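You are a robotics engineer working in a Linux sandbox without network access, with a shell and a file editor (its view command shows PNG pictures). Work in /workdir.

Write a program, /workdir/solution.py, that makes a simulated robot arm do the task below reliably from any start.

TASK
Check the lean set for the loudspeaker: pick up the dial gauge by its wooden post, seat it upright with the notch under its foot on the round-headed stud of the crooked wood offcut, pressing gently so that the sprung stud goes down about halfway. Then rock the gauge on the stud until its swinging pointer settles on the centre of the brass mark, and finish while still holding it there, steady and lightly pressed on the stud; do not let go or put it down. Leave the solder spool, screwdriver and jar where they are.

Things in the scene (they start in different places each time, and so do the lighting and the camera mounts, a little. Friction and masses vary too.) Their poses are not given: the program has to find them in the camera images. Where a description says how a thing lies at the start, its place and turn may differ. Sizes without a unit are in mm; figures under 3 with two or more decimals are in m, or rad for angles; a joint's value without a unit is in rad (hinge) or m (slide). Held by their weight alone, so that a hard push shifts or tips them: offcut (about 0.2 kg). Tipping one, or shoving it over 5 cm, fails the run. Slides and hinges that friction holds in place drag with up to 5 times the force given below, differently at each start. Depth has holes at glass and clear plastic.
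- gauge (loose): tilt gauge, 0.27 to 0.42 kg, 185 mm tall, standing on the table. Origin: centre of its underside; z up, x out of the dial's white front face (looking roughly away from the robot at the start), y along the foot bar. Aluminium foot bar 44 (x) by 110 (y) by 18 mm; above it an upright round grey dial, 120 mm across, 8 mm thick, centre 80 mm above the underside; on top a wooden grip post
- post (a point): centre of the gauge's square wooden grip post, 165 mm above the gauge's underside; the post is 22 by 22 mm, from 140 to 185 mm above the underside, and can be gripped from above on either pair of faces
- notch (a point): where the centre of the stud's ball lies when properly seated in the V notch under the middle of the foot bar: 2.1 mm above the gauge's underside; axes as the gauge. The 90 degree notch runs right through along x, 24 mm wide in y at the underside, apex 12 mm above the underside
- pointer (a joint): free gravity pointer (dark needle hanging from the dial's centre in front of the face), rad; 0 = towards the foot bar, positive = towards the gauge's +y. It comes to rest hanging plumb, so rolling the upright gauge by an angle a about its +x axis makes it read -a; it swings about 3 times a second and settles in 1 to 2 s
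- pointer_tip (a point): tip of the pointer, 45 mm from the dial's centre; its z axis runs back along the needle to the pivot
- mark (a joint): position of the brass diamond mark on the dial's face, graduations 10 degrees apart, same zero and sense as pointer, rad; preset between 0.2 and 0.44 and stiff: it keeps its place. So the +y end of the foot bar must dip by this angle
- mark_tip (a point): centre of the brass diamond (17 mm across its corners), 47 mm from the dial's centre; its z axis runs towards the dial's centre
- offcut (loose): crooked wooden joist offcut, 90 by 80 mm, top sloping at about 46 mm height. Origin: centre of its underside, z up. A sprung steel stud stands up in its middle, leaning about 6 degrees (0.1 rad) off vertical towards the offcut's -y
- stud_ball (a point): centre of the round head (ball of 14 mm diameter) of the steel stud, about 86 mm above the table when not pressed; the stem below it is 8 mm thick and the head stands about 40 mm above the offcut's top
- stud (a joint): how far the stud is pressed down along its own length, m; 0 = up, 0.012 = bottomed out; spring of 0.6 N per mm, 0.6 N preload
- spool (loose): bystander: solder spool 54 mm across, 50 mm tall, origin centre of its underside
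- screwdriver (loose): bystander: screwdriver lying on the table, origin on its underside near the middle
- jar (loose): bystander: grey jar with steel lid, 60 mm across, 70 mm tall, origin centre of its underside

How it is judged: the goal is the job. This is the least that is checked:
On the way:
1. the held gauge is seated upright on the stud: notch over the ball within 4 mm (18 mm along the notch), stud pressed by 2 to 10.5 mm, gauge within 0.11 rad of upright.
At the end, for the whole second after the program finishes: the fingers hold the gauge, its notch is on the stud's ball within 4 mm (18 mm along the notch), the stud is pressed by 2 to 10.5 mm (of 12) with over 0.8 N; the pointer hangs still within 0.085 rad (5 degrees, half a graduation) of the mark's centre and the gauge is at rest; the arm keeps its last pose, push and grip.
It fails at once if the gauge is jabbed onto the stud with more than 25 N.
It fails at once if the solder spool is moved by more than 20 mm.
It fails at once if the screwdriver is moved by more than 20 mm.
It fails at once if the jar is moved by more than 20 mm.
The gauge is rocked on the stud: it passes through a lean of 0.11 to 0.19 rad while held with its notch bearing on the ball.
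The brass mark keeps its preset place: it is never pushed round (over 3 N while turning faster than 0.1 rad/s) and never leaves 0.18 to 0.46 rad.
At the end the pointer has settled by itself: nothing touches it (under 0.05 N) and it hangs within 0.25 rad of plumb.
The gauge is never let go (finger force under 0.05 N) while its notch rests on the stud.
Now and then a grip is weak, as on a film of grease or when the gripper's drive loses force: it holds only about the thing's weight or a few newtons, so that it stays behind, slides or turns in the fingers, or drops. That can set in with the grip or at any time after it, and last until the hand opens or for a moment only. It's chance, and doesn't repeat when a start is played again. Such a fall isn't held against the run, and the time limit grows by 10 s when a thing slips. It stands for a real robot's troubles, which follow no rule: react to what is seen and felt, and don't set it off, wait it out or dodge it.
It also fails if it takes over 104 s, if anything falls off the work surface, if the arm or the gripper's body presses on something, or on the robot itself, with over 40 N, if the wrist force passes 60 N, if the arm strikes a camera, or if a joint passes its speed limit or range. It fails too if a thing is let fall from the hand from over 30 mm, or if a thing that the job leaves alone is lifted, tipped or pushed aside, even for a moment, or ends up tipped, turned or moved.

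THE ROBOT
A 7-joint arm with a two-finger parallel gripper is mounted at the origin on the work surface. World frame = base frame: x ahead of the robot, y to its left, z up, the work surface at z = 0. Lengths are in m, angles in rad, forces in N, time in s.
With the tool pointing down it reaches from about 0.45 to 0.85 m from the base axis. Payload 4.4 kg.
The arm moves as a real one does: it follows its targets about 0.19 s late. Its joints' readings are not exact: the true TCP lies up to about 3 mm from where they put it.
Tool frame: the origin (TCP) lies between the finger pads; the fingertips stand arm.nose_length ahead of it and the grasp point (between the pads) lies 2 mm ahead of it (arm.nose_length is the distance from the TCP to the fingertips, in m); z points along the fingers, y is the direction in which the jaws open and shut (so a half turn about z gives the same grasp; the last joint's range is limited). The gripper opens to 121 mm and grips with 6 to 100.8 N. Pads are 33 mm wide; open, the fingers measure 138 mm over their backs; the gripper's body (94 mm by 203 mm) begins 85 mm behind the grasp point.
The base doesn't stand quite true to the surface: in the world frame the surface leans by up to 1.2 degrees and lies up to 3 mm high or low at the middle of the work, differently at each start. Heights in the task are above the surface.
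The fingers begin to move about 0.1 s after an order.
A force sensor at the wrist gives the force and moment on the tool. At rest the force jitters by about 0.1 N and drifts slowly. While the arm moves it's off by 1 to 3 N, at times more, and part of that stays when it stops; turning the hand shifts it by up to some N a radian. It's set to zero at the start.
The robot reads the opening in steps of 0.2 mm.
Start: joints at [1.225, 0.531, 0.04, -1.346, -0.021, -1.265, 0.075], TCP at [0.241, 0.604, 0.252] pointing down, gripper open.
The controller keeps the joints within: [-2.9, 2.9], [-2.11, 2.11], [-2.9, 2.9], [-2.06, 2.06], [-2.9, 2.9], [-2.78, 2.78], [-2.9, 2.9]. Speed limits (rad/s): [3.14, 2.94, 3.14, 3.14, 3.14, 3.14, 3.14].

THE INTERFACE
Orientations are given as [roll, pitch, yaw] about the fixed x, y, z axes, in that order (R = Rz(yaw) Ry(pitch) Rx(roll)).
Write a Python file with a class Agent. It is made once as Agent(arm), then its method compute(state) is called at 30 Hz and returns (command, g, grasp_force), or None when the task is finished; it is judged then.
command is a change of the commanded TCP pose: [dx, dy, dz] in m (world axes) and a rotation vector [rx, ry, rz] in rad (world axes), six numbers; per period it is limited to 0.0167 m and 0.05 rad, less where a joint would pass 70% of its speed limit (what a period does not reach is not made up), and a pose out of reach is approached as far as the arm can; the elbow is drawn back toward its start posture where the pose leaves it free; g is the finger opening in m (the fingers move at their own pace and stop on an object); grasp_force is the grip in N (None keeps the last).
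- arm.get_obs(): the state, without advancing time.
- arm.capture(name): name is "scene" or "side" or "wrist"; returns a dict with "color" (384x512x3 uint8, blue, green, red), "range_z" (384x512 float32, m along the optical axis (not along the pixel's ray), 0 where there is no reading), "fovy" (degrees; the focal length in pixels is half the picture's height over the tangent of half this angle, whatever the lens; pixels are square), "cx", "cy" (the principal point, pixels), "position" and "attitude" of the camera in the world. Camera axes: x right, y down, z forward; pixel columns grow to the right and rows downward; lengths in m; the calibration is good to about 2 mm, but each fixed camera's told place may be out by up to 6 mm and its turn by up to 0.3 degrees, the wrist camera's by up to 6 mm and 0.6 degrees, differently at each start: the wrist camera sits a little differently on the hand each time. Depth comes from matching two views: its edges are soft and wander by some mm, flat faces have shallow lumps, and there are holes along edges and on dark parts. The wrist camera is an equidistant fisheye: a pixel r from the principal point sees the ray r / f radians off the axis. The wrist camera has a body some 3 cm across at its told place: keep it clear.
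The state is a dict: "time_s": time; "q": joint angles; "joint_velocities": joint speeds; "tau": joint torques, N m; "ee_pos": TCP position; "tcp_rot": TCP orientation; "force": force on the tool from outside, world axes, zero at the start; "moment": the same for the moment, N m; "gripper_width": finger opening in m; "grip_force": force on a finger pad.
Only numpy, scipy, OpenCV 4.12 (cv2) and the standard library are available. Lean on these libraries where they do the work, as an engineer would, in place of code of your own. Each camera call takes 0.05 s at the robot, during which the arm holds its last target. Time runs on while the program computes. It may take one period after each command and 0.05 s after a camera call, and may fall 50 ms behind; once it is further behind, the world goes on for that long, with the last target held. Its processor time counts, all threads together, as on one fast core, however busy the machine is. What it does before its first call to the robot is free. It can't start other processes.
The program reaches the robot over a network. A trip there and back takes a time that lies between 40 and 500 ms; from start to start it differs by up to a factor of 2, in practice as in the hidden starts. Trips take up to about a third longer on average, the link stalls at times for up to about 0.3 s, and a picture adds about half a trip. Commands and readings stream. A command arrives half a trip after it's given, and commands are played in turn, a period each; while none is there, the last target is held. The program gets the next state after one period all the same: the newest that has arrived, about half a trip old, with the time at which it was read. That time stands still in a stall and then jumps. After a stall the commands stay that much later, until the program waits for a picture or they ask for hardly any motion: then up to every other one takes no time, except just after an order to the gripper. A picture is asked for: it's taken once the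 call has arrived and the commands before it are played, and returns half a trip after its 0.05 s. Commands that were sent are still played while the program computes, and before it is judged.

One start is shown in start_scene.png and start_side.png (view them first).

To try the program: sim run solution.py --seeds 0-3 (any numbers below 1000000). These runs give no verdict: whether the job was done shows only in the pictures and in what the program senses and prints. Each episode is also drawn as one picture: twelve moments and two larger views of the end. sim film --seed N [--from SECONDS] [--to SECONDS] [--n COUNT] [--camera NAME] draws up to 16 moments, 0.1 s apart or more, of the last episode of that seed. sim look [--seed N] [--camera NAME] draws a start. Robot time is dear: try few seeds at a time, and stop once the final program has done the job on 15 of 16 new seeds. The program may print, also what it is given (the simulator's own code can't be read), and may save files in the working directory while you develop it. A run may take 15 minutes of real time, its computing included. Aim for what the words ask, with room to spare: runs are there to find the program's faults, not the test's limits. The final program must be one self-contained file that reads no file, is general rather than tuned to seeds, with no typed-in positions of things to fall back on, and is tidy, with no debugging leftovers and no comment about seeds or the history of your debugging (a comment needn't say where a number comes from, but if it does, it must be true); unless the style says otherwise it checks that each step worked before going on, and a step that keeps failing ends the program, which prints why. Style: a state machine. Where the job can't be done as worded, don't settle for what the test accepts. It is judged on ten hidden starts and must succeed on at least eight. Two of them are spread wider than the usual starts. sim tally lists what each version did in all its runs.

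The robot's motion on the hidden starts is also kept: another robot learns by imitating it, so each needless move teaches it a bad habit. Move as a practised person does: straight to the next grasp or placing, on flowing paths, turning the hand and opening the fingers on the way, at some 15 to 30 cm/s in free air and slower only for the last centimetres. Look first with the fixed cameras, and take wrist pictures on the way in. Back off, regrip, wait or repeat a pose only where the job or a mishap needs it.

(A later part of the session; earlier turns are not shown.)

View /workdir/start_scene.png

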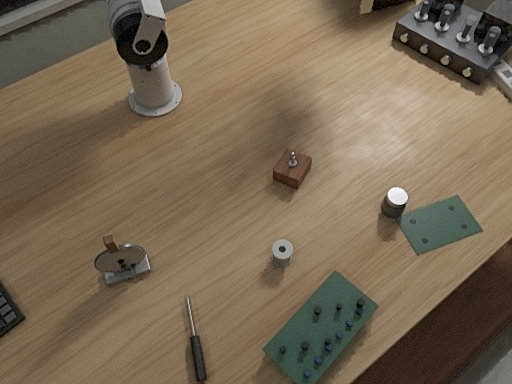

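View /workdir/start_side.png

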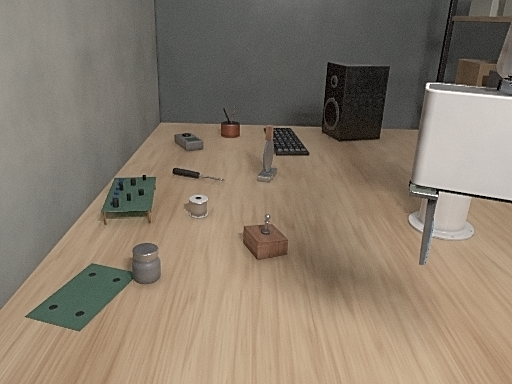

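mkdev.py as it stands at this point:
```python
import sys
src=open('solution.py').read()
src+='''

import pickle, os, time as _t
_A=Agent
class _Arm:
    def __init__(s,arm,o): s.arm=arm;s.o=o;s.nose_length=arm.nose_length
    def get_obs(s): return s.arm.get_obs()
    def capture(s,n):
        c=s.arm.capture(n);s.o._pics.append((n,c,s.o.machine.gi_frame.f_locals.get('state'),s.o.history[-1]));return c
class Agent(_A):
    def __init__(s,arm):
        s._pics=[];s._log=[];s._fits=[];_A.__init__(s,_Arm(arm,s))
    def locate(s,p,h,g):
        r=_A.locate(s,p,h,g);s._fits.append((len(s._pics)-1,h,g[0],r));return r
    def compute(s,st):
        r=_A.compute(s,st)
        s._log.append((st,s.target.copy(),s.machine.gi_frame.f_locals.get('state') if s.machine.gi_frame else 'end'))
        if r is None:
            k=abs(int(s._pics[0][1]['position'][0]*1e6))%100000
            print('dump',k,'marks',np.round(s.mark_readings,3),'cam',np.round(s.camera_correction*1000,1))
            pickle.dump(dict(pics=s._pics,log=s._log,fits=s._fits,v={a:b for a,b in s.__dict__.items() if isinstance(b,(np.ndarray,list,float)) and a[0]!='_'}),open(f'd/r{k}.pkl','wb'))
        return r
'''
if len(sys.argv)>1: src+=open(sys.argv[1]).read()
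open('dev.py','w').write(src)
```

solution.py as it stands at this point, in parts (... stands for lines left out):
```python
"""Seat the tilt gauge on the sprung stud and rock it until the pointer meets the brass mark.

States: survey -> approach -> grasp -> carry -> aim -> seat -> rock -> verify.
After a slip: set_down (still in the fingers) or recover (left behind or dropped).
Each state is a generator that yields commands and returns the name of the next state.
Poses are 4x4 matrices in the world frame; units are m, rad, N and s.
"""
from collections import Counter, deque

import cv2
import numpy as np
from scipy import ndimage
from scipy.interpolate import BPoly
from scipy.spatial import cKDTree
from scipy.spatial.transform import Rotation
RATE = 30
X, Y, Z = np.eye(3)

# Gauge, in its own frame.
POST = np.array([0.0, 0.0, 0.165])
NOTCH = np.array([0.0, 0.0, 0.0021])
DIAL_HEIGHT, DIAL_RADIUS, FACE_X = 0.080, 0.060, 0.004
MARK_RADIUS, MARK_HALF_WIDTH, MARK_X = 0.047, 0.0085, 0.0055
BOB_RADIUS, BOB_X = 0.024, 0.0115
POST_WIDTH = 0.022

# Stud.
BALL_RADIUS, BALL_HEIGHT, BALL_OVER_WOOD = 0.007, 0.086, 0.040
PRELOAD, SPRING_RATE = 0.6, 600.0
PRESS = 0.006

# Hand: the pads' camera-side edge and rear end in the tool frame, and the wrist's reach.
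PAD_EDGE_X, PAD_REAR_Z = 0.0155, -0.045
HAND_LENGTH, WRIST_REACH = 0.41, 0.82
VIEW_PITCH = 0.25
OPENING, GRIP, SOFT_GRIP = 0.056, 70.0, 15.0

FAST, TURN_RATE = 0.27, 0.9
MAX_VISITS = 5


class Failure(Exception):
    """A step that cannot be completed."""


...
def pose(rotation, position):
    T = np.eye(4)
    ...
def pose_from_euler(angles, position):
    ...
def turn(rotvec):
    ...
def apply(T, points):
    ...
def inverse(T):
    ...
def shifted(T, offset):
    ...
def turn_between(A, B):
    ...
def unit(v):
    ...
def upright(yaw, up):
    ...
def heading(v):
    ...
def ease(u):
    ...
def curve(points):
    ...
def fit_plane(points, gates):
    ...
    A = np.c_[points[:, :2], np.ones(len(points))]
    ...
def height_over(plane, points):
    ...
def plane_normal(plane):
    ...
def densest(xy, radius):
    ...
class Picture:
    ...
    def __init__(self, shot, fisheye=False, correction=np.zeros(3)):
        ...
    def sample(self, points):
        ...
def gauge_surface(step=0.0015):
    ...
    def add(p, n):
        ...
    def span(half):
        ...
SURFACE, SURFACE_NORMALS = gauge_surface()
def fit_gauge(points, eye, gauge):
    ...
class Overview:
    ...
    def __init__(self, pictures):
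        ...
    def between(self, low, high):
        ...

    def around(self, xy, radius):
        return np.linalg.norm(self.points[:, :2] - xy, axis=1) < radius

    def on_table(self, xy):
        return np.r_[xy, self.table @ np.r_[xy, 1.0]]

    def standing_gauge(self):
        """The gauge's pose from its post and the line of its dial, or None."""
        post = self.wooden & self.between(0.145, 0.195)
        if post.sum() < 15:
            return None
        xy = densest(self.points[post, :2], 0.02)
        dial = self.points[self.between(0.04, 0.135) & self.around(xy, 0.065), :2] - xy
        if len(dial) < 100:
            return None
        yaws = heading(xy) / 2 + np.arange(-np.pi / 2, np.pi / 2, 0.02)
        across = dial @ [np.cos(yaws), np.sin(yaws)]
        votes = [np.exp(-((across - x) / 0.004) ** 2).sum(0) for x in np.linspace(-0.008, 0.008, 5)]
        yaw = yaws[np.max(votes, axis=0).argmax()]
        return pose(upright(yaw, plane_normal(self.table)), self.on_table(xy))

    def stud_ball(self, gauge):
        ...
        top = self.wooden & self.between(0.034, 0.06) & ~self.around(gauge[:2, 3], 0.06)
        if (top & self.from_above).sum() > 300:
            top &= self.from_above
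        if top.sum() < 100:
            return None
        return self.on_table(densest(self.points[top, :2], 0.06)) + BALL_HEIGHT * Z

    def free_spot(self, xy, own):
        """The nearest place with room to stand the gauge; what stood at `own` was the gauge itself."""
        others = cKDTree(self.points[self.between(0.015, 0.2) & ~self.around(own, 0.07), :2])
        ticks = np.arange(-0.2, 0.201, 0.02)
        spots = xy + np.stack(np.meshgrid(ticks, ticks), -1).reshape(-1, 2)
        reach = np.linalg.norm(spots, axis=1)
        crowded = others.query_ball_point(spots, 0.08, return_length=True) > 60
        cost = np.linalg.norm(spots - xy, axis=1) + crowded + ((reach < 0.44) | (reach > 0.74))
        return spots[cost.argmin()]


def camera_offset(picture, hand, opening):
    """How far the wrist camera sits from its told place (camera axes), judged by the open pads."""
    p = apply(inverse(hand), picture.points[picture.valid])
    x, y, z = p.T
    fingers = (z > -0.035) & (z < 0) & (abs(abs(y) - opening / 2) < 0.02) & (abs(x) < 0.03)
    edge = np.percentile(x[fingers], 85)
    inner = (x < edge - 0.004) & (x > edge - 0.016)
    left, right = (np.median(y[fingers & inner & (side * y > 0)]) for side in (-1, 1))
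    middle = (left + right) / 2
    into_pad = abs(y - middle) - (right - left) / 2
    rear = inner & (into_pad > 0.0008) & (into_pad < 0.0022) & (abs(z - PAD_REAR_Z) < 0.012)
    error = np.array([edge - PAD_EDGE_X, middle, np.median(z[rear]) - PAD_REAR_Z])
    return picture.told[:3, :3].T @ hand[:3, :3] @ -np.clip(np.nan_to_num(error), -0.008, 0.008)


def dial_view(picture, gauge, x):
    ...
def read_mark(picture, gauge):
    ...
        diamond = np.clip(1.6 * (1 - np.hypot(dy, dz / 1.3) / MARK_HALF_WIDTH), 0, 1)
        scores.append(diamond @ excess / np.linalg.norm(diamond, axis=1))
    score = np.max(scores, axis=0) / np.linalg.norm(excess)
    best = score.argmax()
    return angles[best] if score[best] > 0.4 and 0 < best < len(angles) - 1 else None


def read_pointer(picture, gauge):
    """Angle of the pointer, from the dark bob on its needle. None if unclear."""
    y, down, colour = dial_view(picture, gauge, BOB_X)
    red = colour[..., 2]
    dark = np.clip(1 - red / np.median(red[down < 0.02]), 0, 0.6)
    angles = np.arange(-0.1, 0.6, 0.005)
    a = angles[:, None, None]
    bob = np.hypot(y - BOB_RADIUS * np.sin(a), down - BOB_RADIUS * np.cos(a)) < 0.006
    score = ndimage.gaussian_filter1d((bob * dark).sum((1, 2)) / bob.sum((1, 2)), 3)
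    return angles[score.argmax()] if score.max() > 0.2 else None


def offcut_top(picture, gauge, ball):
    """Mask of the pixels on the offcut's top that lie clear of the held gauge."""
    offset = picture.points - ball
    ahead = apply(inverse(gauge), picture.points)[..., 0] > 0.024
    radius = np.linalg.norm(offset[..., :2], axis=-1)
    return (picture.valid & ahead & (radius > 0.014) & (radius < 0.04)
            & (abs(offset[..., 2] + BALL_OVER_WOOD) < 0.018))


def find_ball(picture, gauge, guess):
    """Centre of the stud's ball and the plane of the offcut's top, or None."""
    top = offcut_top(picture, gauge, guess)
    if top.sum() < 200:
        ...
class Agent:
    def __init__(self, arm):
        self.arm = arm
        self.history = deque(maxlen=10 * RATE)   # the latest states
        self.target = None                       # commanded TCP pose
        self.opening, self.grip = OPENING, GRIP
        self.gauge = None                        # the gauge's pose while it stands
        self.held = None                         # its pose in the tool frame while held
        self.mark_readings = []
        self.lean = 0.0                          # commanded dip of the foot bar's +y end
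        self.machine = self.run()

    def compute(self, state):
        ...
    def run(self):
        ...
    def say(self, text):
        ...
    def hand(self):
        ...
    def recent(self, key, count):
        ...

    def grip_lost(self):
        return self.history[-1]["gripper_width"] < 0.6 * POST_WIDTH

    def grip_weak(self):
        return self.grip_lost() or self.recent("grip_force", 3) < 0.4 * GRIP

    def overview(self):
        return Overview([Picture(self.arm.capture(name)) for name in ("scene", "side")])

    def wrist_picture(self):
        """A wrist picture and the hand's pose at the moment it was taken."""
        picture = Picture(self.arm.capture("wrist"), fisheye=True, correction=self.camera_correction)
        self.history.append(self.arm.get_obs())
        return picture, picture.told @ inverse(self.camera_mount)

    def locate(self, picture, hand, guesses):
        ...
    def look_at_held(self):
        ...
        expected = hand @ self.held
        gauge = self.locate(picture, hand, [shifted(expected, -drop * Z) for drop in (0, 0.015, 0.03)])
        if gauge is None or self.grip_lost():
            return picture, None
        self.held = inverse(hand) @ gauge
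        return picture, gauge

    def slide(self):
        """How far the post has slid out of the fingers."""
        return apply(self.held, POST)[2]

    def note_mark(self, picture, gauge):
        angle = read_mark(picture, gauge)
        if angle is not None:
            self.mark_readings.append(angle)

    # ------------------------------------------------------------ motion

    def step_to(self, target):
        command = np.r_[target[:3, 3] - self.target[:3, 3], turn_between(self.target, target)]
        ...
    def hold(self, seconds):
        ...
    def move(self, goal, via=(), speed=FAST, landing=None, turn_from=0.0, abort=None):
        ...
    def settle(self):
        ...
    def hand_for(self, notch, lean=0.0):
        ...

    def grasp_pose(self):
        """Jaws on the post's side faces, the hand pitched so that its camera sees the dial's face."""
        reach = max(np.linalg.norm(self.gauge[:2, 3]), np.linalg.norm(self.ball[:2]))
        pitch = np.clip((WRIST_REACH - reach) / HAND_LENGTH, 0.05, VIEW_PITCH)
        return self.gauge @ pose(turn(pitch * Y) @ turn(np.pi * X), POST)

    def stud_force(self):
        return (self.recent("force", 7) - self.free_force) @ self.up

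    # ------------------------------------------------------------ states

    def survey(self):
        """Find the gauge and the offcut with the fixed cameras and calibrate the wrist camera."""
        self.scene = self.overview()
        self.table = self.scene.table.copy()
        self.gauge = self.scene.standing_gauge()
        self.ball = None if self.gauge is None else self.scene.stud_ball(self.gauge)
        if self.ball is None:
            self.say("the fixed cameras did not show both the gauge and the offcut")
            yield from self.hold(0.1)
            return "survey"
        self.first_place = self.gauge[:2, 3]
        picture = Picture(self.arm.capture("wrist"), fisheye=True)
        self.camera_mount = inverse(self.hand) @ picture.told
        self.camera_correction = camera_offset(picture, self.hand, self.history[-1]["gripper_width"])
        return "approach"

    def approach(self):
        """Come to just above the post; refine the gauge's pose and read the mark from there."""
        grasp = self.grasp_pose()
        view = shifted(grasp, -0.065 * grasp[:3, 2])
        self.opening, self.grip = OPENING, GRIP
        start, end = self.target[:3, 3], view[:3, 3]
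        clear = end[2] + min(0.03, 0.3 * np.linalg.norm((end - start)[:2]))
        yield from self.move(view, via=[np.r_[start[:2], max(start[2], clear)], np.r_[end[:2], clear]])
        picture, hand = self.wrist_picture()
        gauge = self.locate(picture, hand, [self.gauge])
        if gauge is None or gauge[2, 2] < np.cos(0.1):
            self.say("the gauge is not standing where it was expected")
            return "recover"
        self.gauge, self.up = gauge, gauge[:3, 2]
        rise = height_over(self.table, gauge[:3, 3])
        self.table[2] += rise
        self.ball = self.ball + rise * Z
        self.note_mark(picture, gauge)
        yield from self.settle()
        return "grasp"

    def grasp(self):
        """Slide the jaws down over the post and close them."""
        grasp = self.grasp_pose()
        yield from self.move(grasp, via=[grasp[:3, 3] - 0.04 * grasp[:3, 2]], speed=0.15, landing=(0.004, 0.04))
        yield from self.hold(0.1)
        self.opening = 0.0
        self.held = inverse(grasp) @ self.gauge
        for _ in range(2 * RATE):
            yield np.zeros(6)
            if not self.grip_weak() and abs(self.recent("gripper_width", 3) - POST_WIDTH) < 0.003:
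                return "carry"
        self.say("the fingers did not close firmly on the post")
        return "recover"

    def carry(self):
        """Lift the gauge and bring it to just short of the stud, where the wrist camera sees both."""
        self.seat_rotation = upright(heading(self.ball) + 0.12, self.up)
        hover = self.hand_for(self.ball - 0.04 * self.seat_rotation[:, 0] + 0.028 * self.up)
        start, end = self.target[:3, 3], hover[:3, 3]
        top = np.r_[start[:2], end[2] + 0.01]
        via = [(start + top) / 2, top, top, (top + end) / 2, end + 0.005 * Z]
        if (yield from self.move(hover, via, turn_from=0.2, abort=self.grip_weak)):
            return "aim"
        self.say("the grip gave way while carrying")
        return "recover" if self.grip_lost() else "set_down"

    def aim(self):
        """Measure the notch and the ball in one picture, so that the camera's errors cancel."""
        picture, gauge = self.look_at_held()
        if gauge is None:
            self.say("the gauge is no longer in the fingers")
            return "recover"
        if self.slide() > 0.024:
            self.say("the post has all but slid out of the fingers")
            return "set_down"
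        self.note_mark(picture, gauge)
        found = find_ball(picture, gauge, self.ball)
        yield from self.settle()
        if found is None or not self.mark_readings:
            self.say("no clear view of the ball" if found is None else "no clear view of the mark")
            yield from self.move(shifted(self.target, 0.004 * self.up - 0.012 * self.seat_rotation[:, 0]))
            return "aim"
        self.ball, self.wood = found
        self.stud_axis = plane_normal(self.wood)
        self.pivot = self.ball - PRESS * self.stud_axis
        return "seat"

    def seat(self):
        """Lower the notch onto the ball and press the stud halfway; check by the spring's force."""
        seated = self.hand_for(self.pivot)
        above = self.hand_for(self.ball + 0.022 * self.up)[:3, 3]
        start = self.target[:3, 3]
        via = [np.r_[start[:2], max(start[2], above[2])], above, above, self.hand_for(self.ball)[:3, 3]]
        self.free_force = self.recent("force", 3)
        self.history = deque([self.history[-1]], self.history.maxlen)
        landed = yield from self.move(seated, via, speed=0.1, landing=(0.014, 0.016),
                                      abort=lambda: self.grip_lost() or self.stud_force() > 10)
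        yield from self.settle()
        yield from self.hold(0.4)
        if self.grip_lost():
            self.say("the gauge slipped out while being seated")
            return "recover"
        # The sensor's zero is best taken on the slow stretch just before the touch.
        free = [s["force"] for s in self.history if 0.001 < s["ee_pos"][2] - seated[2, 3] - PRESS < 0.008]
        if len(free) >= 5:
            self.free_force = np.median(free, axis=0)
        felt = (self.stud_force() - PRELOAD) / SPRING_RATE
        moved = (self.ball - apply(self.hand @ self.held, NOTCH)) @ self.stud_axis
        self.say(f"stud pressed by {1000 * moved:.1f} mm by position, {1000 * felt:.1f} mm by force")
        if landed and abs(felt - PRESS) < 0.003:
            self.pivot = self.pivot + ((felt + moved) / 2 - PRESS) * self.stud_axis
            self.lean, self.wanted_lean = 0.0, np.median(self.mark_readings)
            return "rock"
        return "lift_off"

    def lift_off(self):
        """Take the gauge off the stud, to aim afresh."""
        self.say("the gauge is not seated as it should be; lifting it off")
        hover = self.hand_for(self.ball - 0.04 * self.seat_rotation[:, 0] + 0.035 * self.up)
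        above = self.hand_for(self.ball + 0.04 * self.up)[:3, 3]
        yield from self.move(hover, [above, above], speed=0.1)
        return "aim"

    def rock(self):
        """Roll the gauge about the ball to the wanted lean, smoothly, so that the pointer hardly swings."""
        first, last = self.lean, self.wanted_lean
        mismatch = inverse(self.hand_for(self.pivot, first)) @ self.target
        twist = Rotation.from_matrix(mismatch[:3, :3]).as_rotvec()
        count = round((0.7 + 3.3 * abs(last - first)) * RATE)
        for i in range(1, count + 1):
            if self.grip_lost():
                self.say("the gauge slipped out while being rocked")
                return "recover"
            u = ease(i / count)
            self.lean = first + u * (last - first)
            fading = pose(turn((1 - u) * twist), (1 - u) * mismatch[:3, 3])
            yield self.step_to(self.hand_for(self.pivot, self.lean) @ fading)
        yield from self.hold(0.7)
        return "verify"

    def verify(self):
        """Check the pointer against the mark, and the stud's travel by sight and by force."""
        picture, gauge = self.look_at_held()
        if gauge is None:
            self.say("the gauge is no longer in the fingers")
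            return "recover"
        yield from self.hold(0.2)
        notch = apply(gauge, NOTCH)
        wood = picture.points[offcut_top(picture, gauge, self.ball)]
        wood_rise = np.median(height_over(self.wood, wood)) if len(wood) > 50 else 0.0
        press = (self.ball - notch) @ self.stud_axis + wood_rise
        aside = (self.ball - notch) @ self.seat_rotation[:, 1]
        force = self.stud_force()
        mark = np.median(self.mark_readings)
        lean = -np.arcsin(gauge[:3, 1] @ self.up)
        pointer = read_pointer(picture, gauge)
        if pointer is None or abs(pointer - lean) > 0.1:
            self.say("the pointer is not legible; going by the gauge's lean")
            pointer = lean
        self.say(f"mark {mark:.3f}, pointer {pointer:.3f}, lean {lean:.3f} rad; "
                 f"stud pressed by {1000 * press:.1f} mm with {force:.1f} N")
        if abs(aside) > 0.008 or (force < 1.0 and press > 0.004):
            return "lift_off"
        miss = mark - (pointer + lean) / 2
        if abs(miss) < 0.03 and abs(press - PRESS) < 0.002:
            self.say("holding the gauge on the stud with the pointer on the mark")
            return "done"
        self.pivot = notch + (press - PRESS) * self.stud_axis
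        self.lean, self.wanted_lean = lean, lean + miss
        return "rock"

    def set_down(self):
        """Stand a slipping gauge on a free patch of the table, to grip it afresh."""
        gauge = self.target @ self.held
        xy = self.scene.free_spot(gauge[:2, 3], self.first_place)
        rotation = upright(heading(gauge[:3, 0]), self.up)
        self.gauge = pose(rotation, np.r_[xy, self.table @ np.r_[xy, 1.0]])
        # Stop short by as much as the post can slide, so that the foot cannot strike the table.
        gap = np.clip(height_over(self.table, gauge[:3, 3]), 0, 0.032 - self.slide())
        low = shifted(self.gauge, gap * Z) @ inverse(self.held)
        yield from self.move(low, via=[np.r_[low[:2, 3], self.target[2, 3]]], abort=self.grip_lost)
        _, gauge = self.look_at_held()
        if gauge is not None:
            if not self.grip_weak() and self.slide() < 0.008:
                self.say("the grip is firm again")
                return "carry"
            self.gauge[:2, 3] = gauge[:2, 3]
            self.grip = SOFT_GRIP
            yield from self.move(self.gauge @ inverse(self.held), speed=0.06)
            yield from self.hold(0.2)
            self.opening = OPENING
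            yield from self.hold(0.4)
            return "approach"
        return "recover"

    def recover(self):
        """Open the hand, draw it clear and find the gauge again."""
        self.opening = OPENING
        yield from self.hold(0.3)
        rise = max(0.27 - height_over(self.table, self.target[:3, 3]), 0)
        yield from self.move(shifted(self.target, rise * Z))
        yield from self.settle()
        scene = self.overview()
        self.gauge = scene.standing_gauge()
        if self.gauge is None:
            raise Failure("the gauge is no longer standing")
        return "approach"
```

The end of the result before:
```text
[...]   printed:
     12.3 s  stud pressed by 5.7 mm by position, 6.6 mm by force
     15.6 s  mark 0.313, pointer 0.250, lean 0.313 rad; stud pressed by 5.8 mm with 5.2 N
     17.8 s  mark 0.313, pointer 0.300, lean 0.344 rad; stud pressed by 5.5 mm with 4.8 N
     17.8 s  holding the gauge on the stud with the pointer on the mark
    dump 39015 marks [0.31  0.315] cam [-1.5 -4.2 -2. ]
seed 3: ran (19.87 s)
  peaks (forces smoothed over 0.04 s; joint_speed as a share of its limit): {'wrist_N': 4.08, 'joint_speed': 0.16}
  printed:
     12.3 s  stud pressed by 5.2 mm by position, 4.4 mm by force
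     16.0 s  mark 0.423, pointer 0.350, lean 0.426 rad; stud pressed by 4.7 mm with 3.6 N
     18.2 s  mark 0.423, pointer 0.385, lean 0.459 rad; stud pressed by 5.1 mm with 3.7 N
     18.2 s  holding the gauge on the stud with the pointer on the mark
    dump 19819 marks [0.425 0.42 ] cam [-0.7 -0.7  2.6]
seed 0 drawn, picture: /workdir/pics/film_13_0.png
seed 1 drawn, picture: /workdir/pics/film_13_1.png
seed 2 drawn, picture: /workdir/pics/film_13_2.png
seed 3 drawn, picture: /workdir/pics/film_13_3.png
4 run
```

```bash
cd /workdir; cat > t2.py <<'E'
from solution import *
import pickle,sys
rows=[];raw=[]
for k in sys.argv[1:]:
    d=pickle.load(open(f'd/r{k}.pkl','rb'));r=[];w=[]
    for j,h,g0,g in (d['fits']+d['fits'][-1:])[1:4]:
        c=d['pics'][j][1];pic=Picture(c,True,d['v']['camera_correction'])
        y,down=np.meshgrid(np.arange(-25,35,.2),np.arange(-15,65,.2))
        im=np.clip(pic.sample(apply(g,np.dstack([np.full_like(y,11.5),y,80-down])/1000))*1.5,0,255).astype('u1')
        lean=-np.arcsin(g[:3,1]@d['v']['up'])
        for rr in(10,20,30,40,45): cv2.circle(im,(int(125+5*rr*np.sin(lean)),int(75+5*rr*np.cos(lean))),2,(0,255,0),-1)
        cv2.circle(im,(125,75),2,(0,0,255),-1);cv2.putText(im,'%.2f'%lean,(5,20),0,.6,(255,255,255))
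        r.append(im)
    r.append(cv2.resize(np.clip(c['color'][125:205,205:305]*1.5,0,255).astype('u1'),None,fx=5,fy=5,interpolation=cv2.INTER_CUBIC))
    P=apply(inverse(g),pic.points[pic.valid])*1000;P=P[(abs(P[:,1])<25)&(P[:,2]>20)&(P[:,2]<100)&(P[:,0]>-5)&(P[:,0]<25)]
    I=np.full((400,200,3),255,'u1')
    for p in P: cv2.circle(I,(int(25+p[0]*5),int(75+(80-p[2])*5)),1,(0,0,0),-1)
    for x in(0,5,10,15): cv2.line(I,(25+5*x,0),(25+5*x,400),(0,0,255))
    rows.append(np.hstack(r+[I]))
cv2.imwrite('d/a.png',np.vstack(rows))
E
python3 t2.py 24059 44573 39015 19819
```

View /workdir/d/a.png

View /workdir/pics/film_13_1.png

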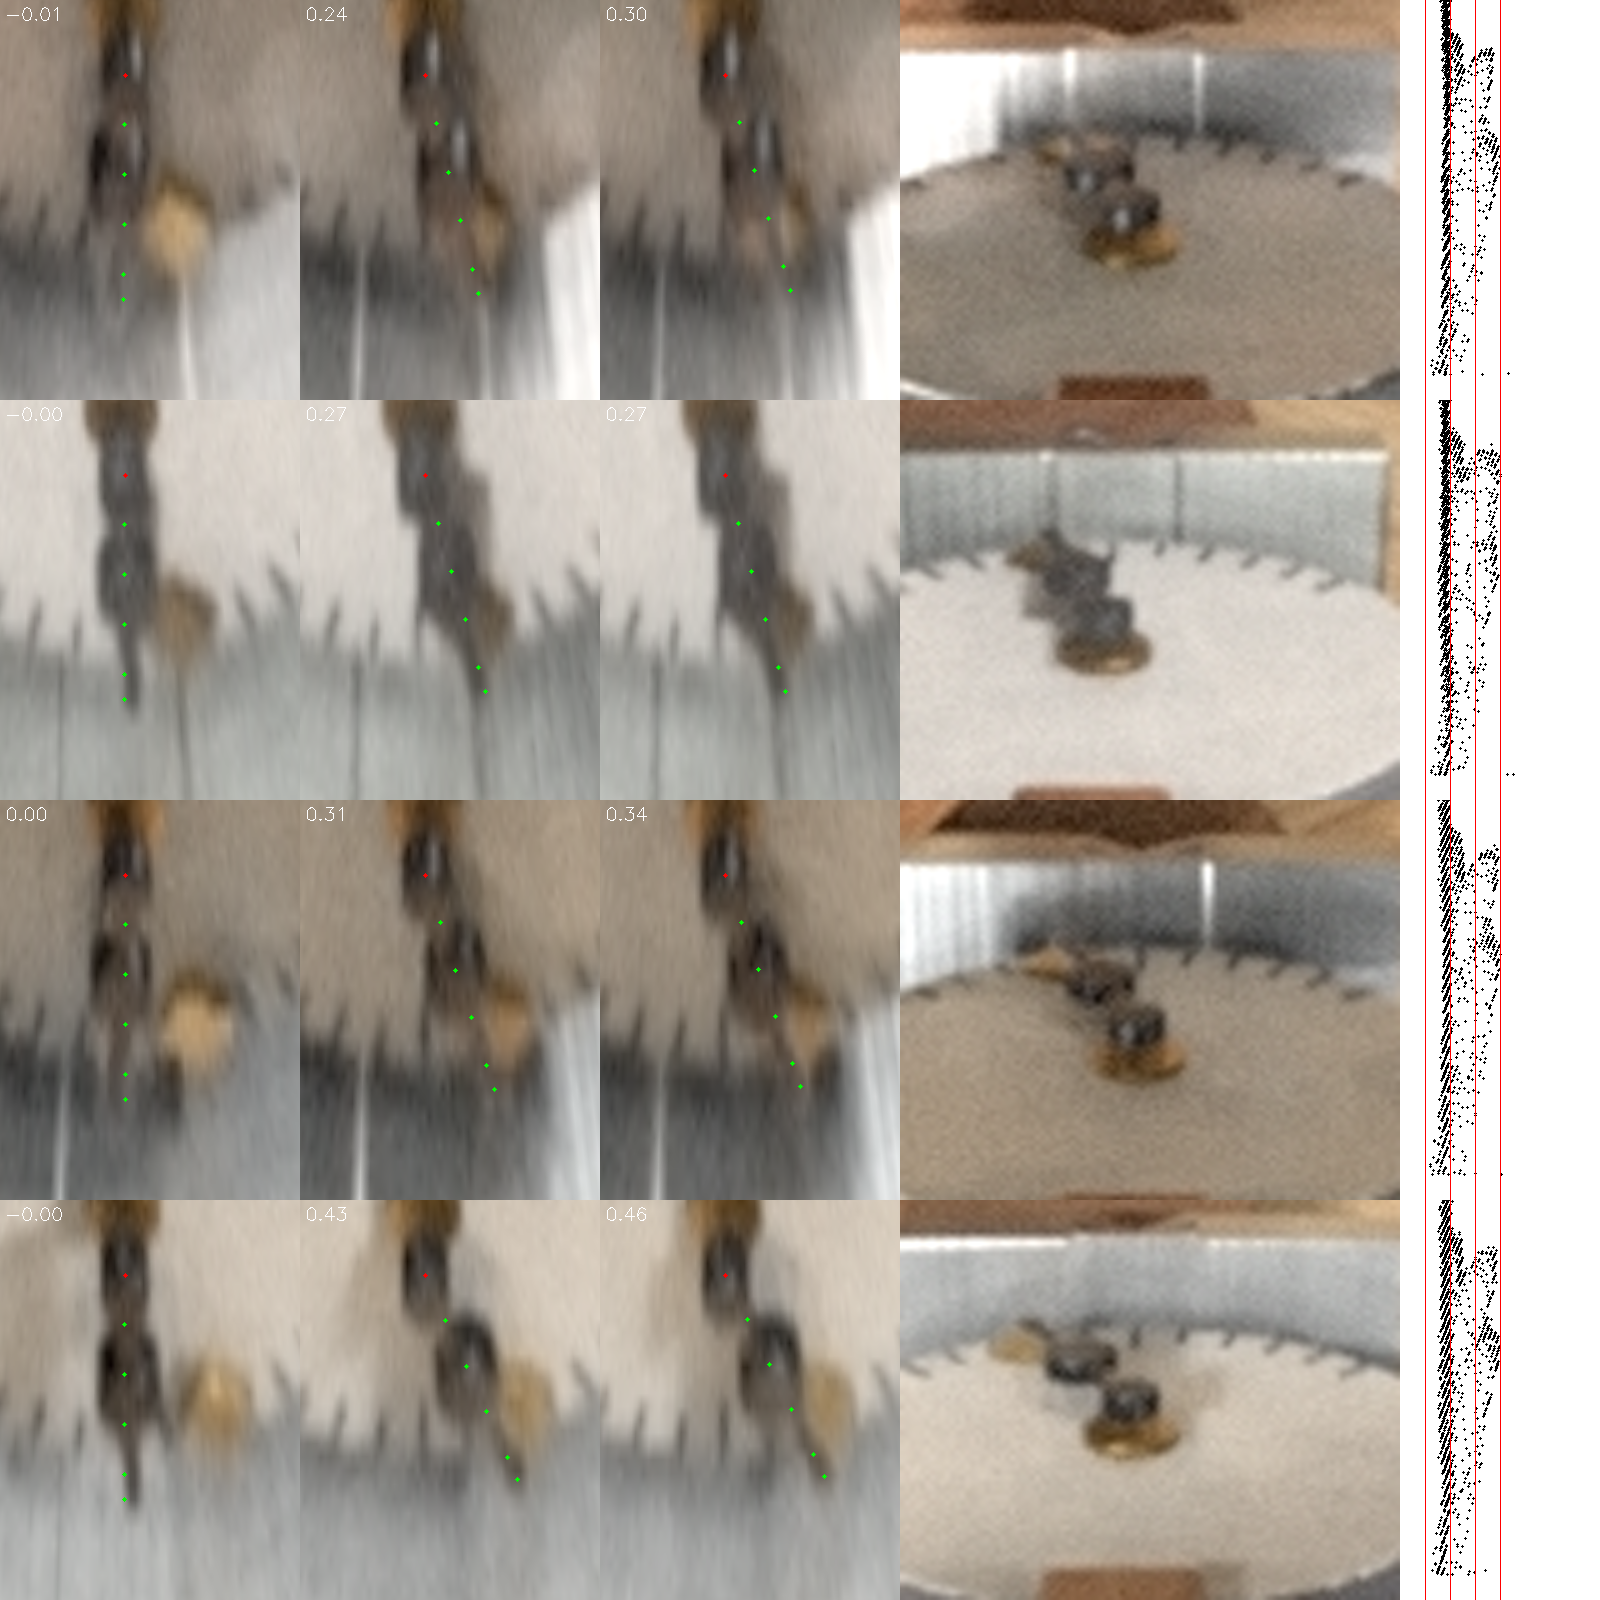

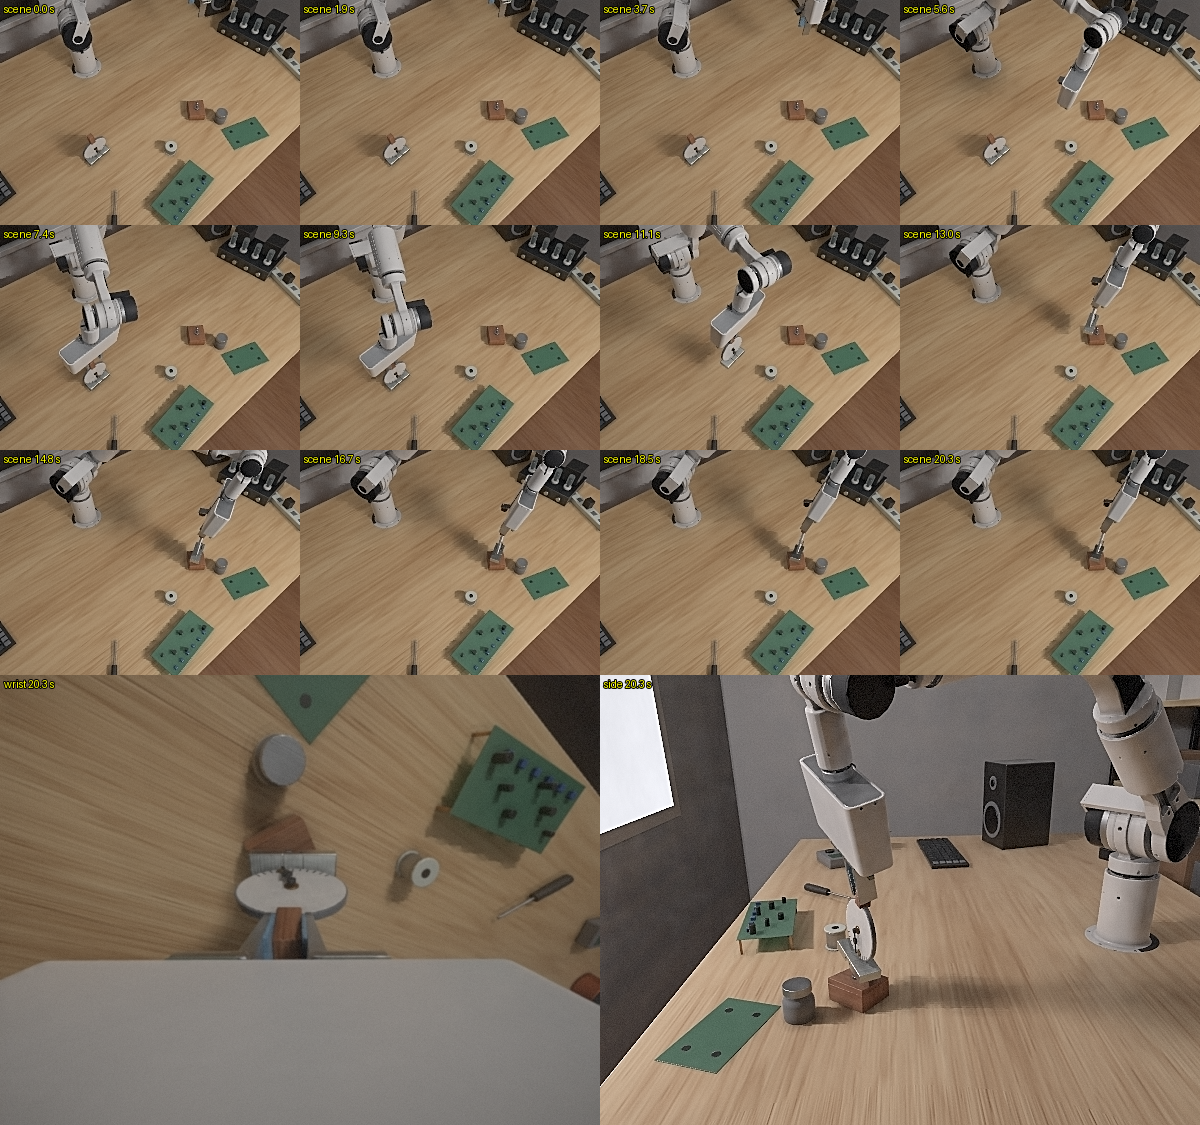

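```bash
cd /workdir; python3 - <<'E'
s=open('solution.py').read()
def rep(a,b):
    global s
    assert s.count(a)==1,(s.count(a),a)
    s=s.replace(a,b)
def between(a,b,new):
    global s
    i=s.index(a);j=s.index(b,i) if b else len(s)
    s=s[:i]+new+s[j:]
rep("""After a slip: set_down (still in the fingers) or recover (left behind or dropped).
""","""Mishaps: lift_off (badly seated), set_down (slipping in the fingers), recover (left behind or
dropped), then pick_fallen and stand_up if it has toppled.
""")
rep("0.047, 0.0085, 0.0055","0.047, 0.0085, 0.0062")
rep("BOB_RADIUS, BOB_X = 0.024, 0.0115","BOB_RADIUS, BOB_X = 0.0195, 0.012")
rep("OPENING, GRIP, SOFT_GRIP = 0.056, 70.0, 15.0","OPENING, GRIP, SOFT_GRIP = 0.056, 80.0, 15.0")
rep("MAX_VISITS = 5","MAX_SLIDE = 0.006\nMAX_VISITS = 6")
between("def read_pointer","def offcut_top",'''def read_pointer(picture, gauge):
    """Rough angle of the pointer, from the dark bob on its needle. None if unclear."""
    y, down, colour = dial_view(picture, gauge, BOB_X)
    red = colour[..., 2]
    dark = np.clip(0.85 - red / np.median(red[down < 0.02]), 0, 0.4)
    angles = np.arange(-0.2, 0.7, 0.01)
    a = angles[:, None, None]
    bob = np.hypot(y - BOB_RADIUS * np.sin(a), down - BOB_RADIUS * np.cos(a)) < 0.0065
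    score = ndimage.gaussian_filter1d((bob * dark).sum((1, 2)) / bob.sum((1, 2)), 4)
    return angles[score.argmax()] if score.max() > 0.08 else None


def shows_face(picture, gauge):
    """Whether the side of the dial that is in view has the pointer standing out from it."""
    x, y, z = apply(inverse(gauge), picture.points[picture.valid]).T
    x = x * np.sign(apply(inverse(gauge), picture.eye)[0])
    return np.sum((x > 0.009) & (x < 0.018) & (np.hypot(y, z - DIAL_HEIGHT) < 0.03)) > 60


''')
rep('''    def standing_gauge(self):
        """The gauge's pose from its post and the line of its dial, or None."""''','''    def standing_gauge(self, facing=None):
        """The gauge's pose from its post and the line of its dial, or None.

        Its face is taken to look within a quarter turn of `facing`, by default away from the robot.
        """''')
rep("yaws = heading(xy) / 2 + np.arange","yaws = (heading(xy) / 2 if facing is None else facing) + np.arange")
between("    def free_spot","def camera_offset",'''    def fallen_gauge(self, others):
        """Pose of a toppled gauge (face and back not told apart) among what is not in `others`, or None."""
        new = self.points[self.between(0.01, 0.13)]
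        new = np.unique(np.round(new / 0.003), axis=0) * 0.003
        new = new[cKDTree(others).query(new)[0] > 0.012]
        if len(new) < 300:
            return None
        xy = densest(new[:, :2], 0.08)
        fits = []
        for rest, height in ((turn(-np.pi / 2 * Y), 0.018), (turn(np.pi / 2 * X), 0.06)):
            for yaw in np.arange(0, 2 * np.pi, np.pi / 6):
                R = turn(yaw * Z) @ rest
                guess = pose(R, np.r_[xy, height] - 0.075 * R[:, 2])
                fits.append(fit_gauge(new, np.r_[xy, 1.0], guess))
        gauge, matched = max(fits, key=lambda fit: fit[1])
        return shifted(gauge, self.on_table(xy)[2] * Z) if matched > 300 else None


def free_spot(others, xy, hand_side=None):
    """The place nearest `xy` with room to stand the gauge among the points `others`.

    With `hand_side`, a hand that lies flat in that direction from the post has room as well.
    """
    ticks = np.arange(-0.3, 0.301, 0.02)
    spots = xy + np.stack(np.meshgrid(ticks, ticks), -1).reshape(-1, 2)

    def crowded(places, height, radius, count):
        tree = cKDTree(others[others[:, 2] > height, :2])
        return tree.query_ball_point(places, radius, return_length=True) > count

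    reach = np.linalg.norm(spots, axis=1)
    faults = 1.0 * crowded(spots, 0.015, 0.08, 60) + (reach < 0.45) + (reach > 0.72)
    if hand_side is not None:
        faults += (reach < 0.52) | (abs(spots[:, 1]) > 0.25)
        faults += crowded(spots + 0.2 * hand_side, 0.06, 0.06, 5)
    return spots[(np.linalg.norm(spots - xy, axis=1) + faults).argmin()]


''')
between("    def overview(self)","    def wrist_picture",'''    def fixed_pictures(self):
        return [Picture(self.arm.capture(name)) for name in ("scene", "side")]

''')
between("    def slide(self)","    def note_mark",'''    def slide(self):
        """How far the post has moved in the fingers since it was gripped."""
        return np.linalg.norm(apply(self.held, POST) - self.gripped_at)

    def stud_force(self):
        return (self.recent("force", 7) - self.free_force) @ self.up

''')
rep('''    def stud_force(self):
        return (self.recent("force", 7) - self.free_force) @ self.up

    # ------------------------------------------------------------ states''','''    def close_on_post(self, grasp):
        """Move in along the fingers and close them. Returns whether the post is firmly between them."""
        yield from self.move(grasp, [grasp[:3, 3] - 0.04 * grasp[:3, 2]], speed=0.15, landing=(0.004, 0.04))
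        yield from self.hold(0.1)
        self.opening, self.grip = 0.0, GRIP
        self.held = inverse(grasp) @ self.gauge
        self.gripped_at = apply(self.held, POST)
        for _ in range(2 * RATE):
            yield np.zeros(6)
            if not self.grip_weak() and abs(self.recent("gripper_width", 3) - POST_WIDTH) < 0.003:
                return True
        self.say("the fingers did not close firmly on the post")
        return False

    def put_down(self):
        """Lower the gauge to `self.gauge` and let go; the eased grip yields if the foot lands early."""
        self.grip = SOFT_GRIP
        yield from self.move(self.gauge @ inverse(self.held), speed=0.06)
        yield from self.hold(0.2)
        self.opening = OPENING
        yield from self.hold(0.4)

    def standing_at(self, xy, yaw):
        return pose(upright(yaw, self.up), np.r_[xy, self.table @ np.r_[xy, 1.0]])

    # ------------------------------------------------------------ states''')
between("    def survey(self)","    def approach",'''    def survey(self):
        """Find the gauge and the offcut with the fixed cameras and calibrate the wrist camera."""
        scene = Overview(self.fixed_pictures())
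        self.gauge = scene.standing_gauge()
        self.ball = None if self.gauge is None else scene.stud_ball(self.gauge)
        if self.ball is None:
            self.say("the fixed cameras did not show both the gauge and the offcut")
            yield from self.hold(0.1)
            return "survey"
        self.table, self.up = scene.table, plane_normal(scene.table)
        self.others = scene.points[~scene.around(self.gauge[:2, 3], 0.07) & scene.between(0, 0.1)]
        picture = Picture(self.arm.capture("wrist"), fisheye=True)
        self.camera_mount = inverse(self.hand) @ picture.told
        self.camera_correction = camera_offset(picture, self.hand, self.history[-1]["gripper_width"])
        return "approach"

''')
rep("        self.opening, self.grip = OPENING, GRIP\n        start, end","        start, end")
between("    def grasp(self)","    def carry",'''    def grasp(self):
        """Take the post from above."""
        return "carry" if (yield from self.close_on_post(self.grasp_pose())) else "recover"

''')
rep('''        if self.slide() > 0.024:
            self.say("the post has all but slid out of the fingers")''','''        if self.grip_weak() or self.slide() > MAX_SLIDE:
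            self.say(f"the grip is giving way; the post has slid by {1000 * self.slide():.0f} mm")''')
rep("        self.pivot = self.ball - PRESS * self.stud_axis\n","        self.pivot = self.ball - PRESS * self.stud_axis\n        self.lean, self.seated = 0.0, False\n")
between("        if landed and abs(felt","    def lift_off",'''        if not landed or abs(felt - PRESS) > 0.003:
            return "verify"
        self.pivot = self.pivot + ((felt + moved) / 2 - PRESS) * self.stud_axis
        self.seated = True
        return "rock"

''')
rep("        self.lean = 0.0                          # commanded dip of the foot bar's +y end\n","        self.lean = 0.0                          # dip of the foot bar's +y end\n        self.seated = False                      # it has been seated upright on the stud\n")
rep("first, last = self.lean, self.wanted_lean","first, last = self.lean, self.wanted_lean()")
rep("    def note_mark(","""    def wanted_lean(self):
        return np.median(self.mark_readings) if self.seated else 0.0

    def note_mark(""")
rep("yield from self.hold(0.7)\n        return \"verify\"","yield from self.hold(0.5)\n        return \"verify\"")
between("    def verify(self)",None,'''    def verify(self):
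        """Check the lean, the pointer and the stud's travel by sight, and the push by feel."""
        picture, gauge = self.look_at_held()
        if gauge is None:
            self.say("the gauge is no longer in the fingers")
            return "recover"
        yield from self.hold(0.2)
        notch = apply(gauge, NOTCH)
        wood = picture.points[offcut_top(picture, gauge, self.ball)]
        wood_rise = np.median(height_over(self.wood, wood)) if len(wood) > 50 else 0.0
        press = (self.ball - notch) @ self.stud_axis + wood_rise
        along, aside, _ = (self.ball - notch) @ self.seat_rotation
        force = self.stud_force()
        self.lean, wanted = -np.arcsin(gauge[:3, 1] @ self.up), self.wanted_lean()
        self.say(f"lean {self.lean:.3f} of {wanted:.3f} rad; "
                 f"stud pressed by {1000 * press:.1f} mm with {force:.1f} N")
        if abs(aside) > 0.008 or (force < 1.0 and press > 0.004) or (force > 10 and press < 0.009):
            return "lift_off"
        self.pivot = self.ball + (wood_rise - PRESS) * self.stud_axis
        if abs(self.lean - wanted) > 0.025 or abs(press - PRESS) > 0.002 or abs(along) > 0.01:
            return "rock"
        if not self.seated:
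            self.seated = True
            return "rock"
        pointer = read_pointer(picture, gauge)
        if pointer is not None and abs(pointer - wanted) > 0.12:
            self.say(f"the pointer reads {pointer:.2f} rad; waiting for it to settle")
            return "verify"
        self.say("holding the gauge on the stud at the mark; the pointer "
                 + ("is not legible" if pointer is None else f"reads about {pointer:.2f} rad"))
        return "done"

    def set_down(self):
        """Stand a slipping gauge on a free patch of the table, to grip it afresh."""
        gauge = self.target @ self.held
        self.gauge = self.standing_at(free_spot(self.others, gauge[:2, 3]), heading(gauge[:3, 0]))
        # Stop short by as much as the post can still slide, so that the foot cannot strike the table.
        gap = np.clip(height_over(self.table, gauge[:3, 3]), 0, max(0.032 - self.slide(), 0.003))
        low = shifted(self.gauge, gap * Z) @ inverse(self.held)
        yield from self.move(low, [np.r_[low[:2, 3], self.target[2, 3]]], abort=self.grip_lost)
        before = self.slide()
        _, gauge = self.look_at_held()
        if gauge is None:
            return "recover"
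        if not self.grip_weak() and max(before, self.slide()) < MAX_SLIDE / 2:
            self.say("the grip is firm again")
            return "carry"
        self.gauge = self.standing_at(gauge[:2, 3], heading(gauge[:3, 0]))
        yield from self.put_down()
        return "approach"

    def recover(self):
        """Open the hand, draw it clear and find the gauge again."""
        self.opening = OPENING
        yield from self.hold(0.3)
        yield from self.move(pose(self.target[:3, :3], np.r_[self.target[:2, 3], 0.29]))
        yield from self.settle()
        scene = Overview([*self.fixed_pictures(), self.wrist_picture()[0]])
        standing = scene.standing_gauge(facing=heading(self.target[:3, 0]) if self.held is not None
                                        else heading(self.gauge[:3, 0]))
        gauge = standing if standing is not None else scene.fallen_gauge(self.others)
        if gauge is None:
            raise Failure("the gauge cannot be found")
        self.gauge, self.held = gauge, None
        ball = scene.stud_ball(gauge)
        if ball is not None and np.linalg.norm(ball[:2] - self.ball[:2]) < 0.06:
            self.ball = np.r_[ball[:2], self.ball[2]]
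        return "approach" if standing is not None else "pick_fallen"

    def fallen_grasp(self):
        """The hand upright over the lying post, the fingertips just clear of the table."""
        jaw = min(self.gauge[:3, 0], self.gauge[:3, 1], key=lambda axis: abs(axis[2]))
        post = apply(self.gauge, POST + 0.002 * Z)
        fingers = unit(jaw * jaw[2] - Z)
        jaw = jaw if np.cross(jaw, fingers) @ post > 0 else -jaw
        lift = max(self.arm.nose_length + 0.005 - height_over(self.table, post), 0)
        return pose(np.column_stack([np.cross(jaw, fingers), jaw, fingers]), post + lift * Z)

    def pick_fallen(self):
        """Look at the toppled gauge from above and take it by its post."""
        self.say("the gauge has toppled")
        rotation = self.fallen_grasp()[:3, :3]
        view = pose(rotation, apply(self.gauge, 0.1 * Z) - 0.06 * rotation[:, 0] + 0.14 * Z)
        yield from self.move(view)
        picture, hand = self.wrist_picture()
        gauge = self.locate(picture, hand, [self.gauge])
        if gauge is None:
            return "recover"
        face_up = apply(inverse(gauge), picture.eye)[0] > 0
        self.gauge = gauge if face_up == shows_face(picture, gauge) else gauge @ pose(turn(np.pi * Z), 0)
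        yield from self.settle()
        grasp = self.fallen_grasp()
        yield from self.move(shifted(grasp, 0.06 * Z), [grasp[:3, 3] + 0.12 * Z])
        return "stand_up" if (yield from self.close_on_post(grasp)) else "recover"

    def stand_up(self):
        """Lift the lying gauge, swing it upright with the hand lying to one side, and stand it down."""
        top = self.gauge[:3, 2]
        here = self.target[:3, 3]
        side = heading(here) + np.sign(np.cross(here, top)[2]) * np.radians(110)
        hand_side = np.array([np.cos(side), np.sin(side), 0.0])
        xy = free_spot(self.others, here[:2], hand_side[:2])
        # With the gauge's top towards the hand's side, the swing leaves the wrist on the opposite one.
        swivel = turn((side + np.pi - heading(top)) * Z)
        above = np.r_[xy, 0.27]
        lifted = pose(swivel @ self.target[:3, :3], above)
        swing = Rotation.align_vectors([self.up], [swivel @ top])[0].as_matrix()
        self.gauge = self.standing_at(xy, heading(swing @ swivel @ self.gauge[:3, 0]))
        low = shifted(self.gauge, 0.012 * Z) @ inverse(self.held)
        raised = np.r_[here[:2], above[2]]
        if ((yield from self.move(lifted, [raised, raised], turn_from=0.35, abort=self.grip_lost))
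                and (yield from self.move(low, [above, above], abort=self.grip_lost))):
            yield from self.settle()
            yield from self.put_down()
        self.opening, self.held = OPENING, None
        back = self.target[:3, 3] - 0.07 * self.target[:3, 2]
        home = pose(upright(heading(xy), Z) @ turn(np.pi * X), np.r_[xy, 0.29])
        yield from self.move(home, [back, back, np.r_[back[:2], 0.29]], turn_from=0.3)
        return "recover"
''')
open('solution.py','w').write(s)
E
cat > t3.py <<'E'
from solution import *
import pickle,sys
for k in sys.argv[1:]:
    d=pickle.load(open(f'd/r{k}.pkl','rb'))
    for j,h,g0,g in d['fits']:
        if g is None: continue
        pic=Picture(d['pics'][j][1],True,d['v']['camera_correction'])
        print(k,d['pics'][j][2],'lean %.3f'%-np.arcsin(g[:3,1]@d['v']['up']),read_pointer(pic,g),read_mark(pic,g),(apply(inverse(h)@g,POST)*1000).round(1))
E
python3 t3.py 24059 44573 39015 19819
```

```text
24059 approach lean -0.000 0.010000000000000175 0.2450000000000001 [ 9.6  8.8 67.9]
24059 aim lean -0.006 -0.10999999999999993 0.2400000000000001 [-0.  -0.5  0.9]
24059 verify lean 0.239 0.23000000000000037 0.28500000000000014 [ 2.  -0.4  2.8]
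24059 verify lean 0.295 0.2800000000000004 0.30500000000000016 [ 1.9 -0.8  2.7]
24059 verify lean 0.249 0.23000000000000037 0.30500000000000016 [ 1.9 -0.6  2.6]
24059 verify lean 0.291 0.2700000000000004 0.3250000000000002 [ 1.8 -0.5  2.8]
24059 verify lean 0.247 0.23000000000000037 0.3200000000000002 [ 1.8 -0.2  2.8]
44573 approach lean 0.000 0.010000000000000175 0.27000000000000013 [-11.5   6.4  68. ]
44573 aim lean -0.002 0.0400000000000002 0.2600000000000001 [-0.1 -0.2  0.2]
44573 verify lean 0.271 0.2700000000000004 0.30500000000000016 [-0.1 -0.7  0.1]
39015 approach lean -0.000 -0.01999999999999985 0.31000000000000016 [ 2.2 11.  62.1]
39015 aim lean 0.001 -0.05999999999999989 0.31500000000000017 [-0.3  0.3  0.2]
39015 verify lean 0.313 0.33000000000000046 0.3750000000000002 [-0.2  0.1  0.2]
39015 verify lean 0.344 0.3500000000000005 0.3750000000000002 [-0.2 -0.2  0.1]
19819 approach lean -0.000 -0.009999999999999842 0.43000000000000027 [ 1.5  7.9 67.7]
19819 aim lean -0.002 0.030000000000000193 0.41000000000000025 [ 0.3 -0.1  0.3]
19819 verify lean 0.426 0.42000000000000054 0.4500000000000003 [ 0.2 -0.1  0.5]
19819 verify lean 0.459 0.4700000000000006 0.4700000000000003 [0.2 0.1 0.3]
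```

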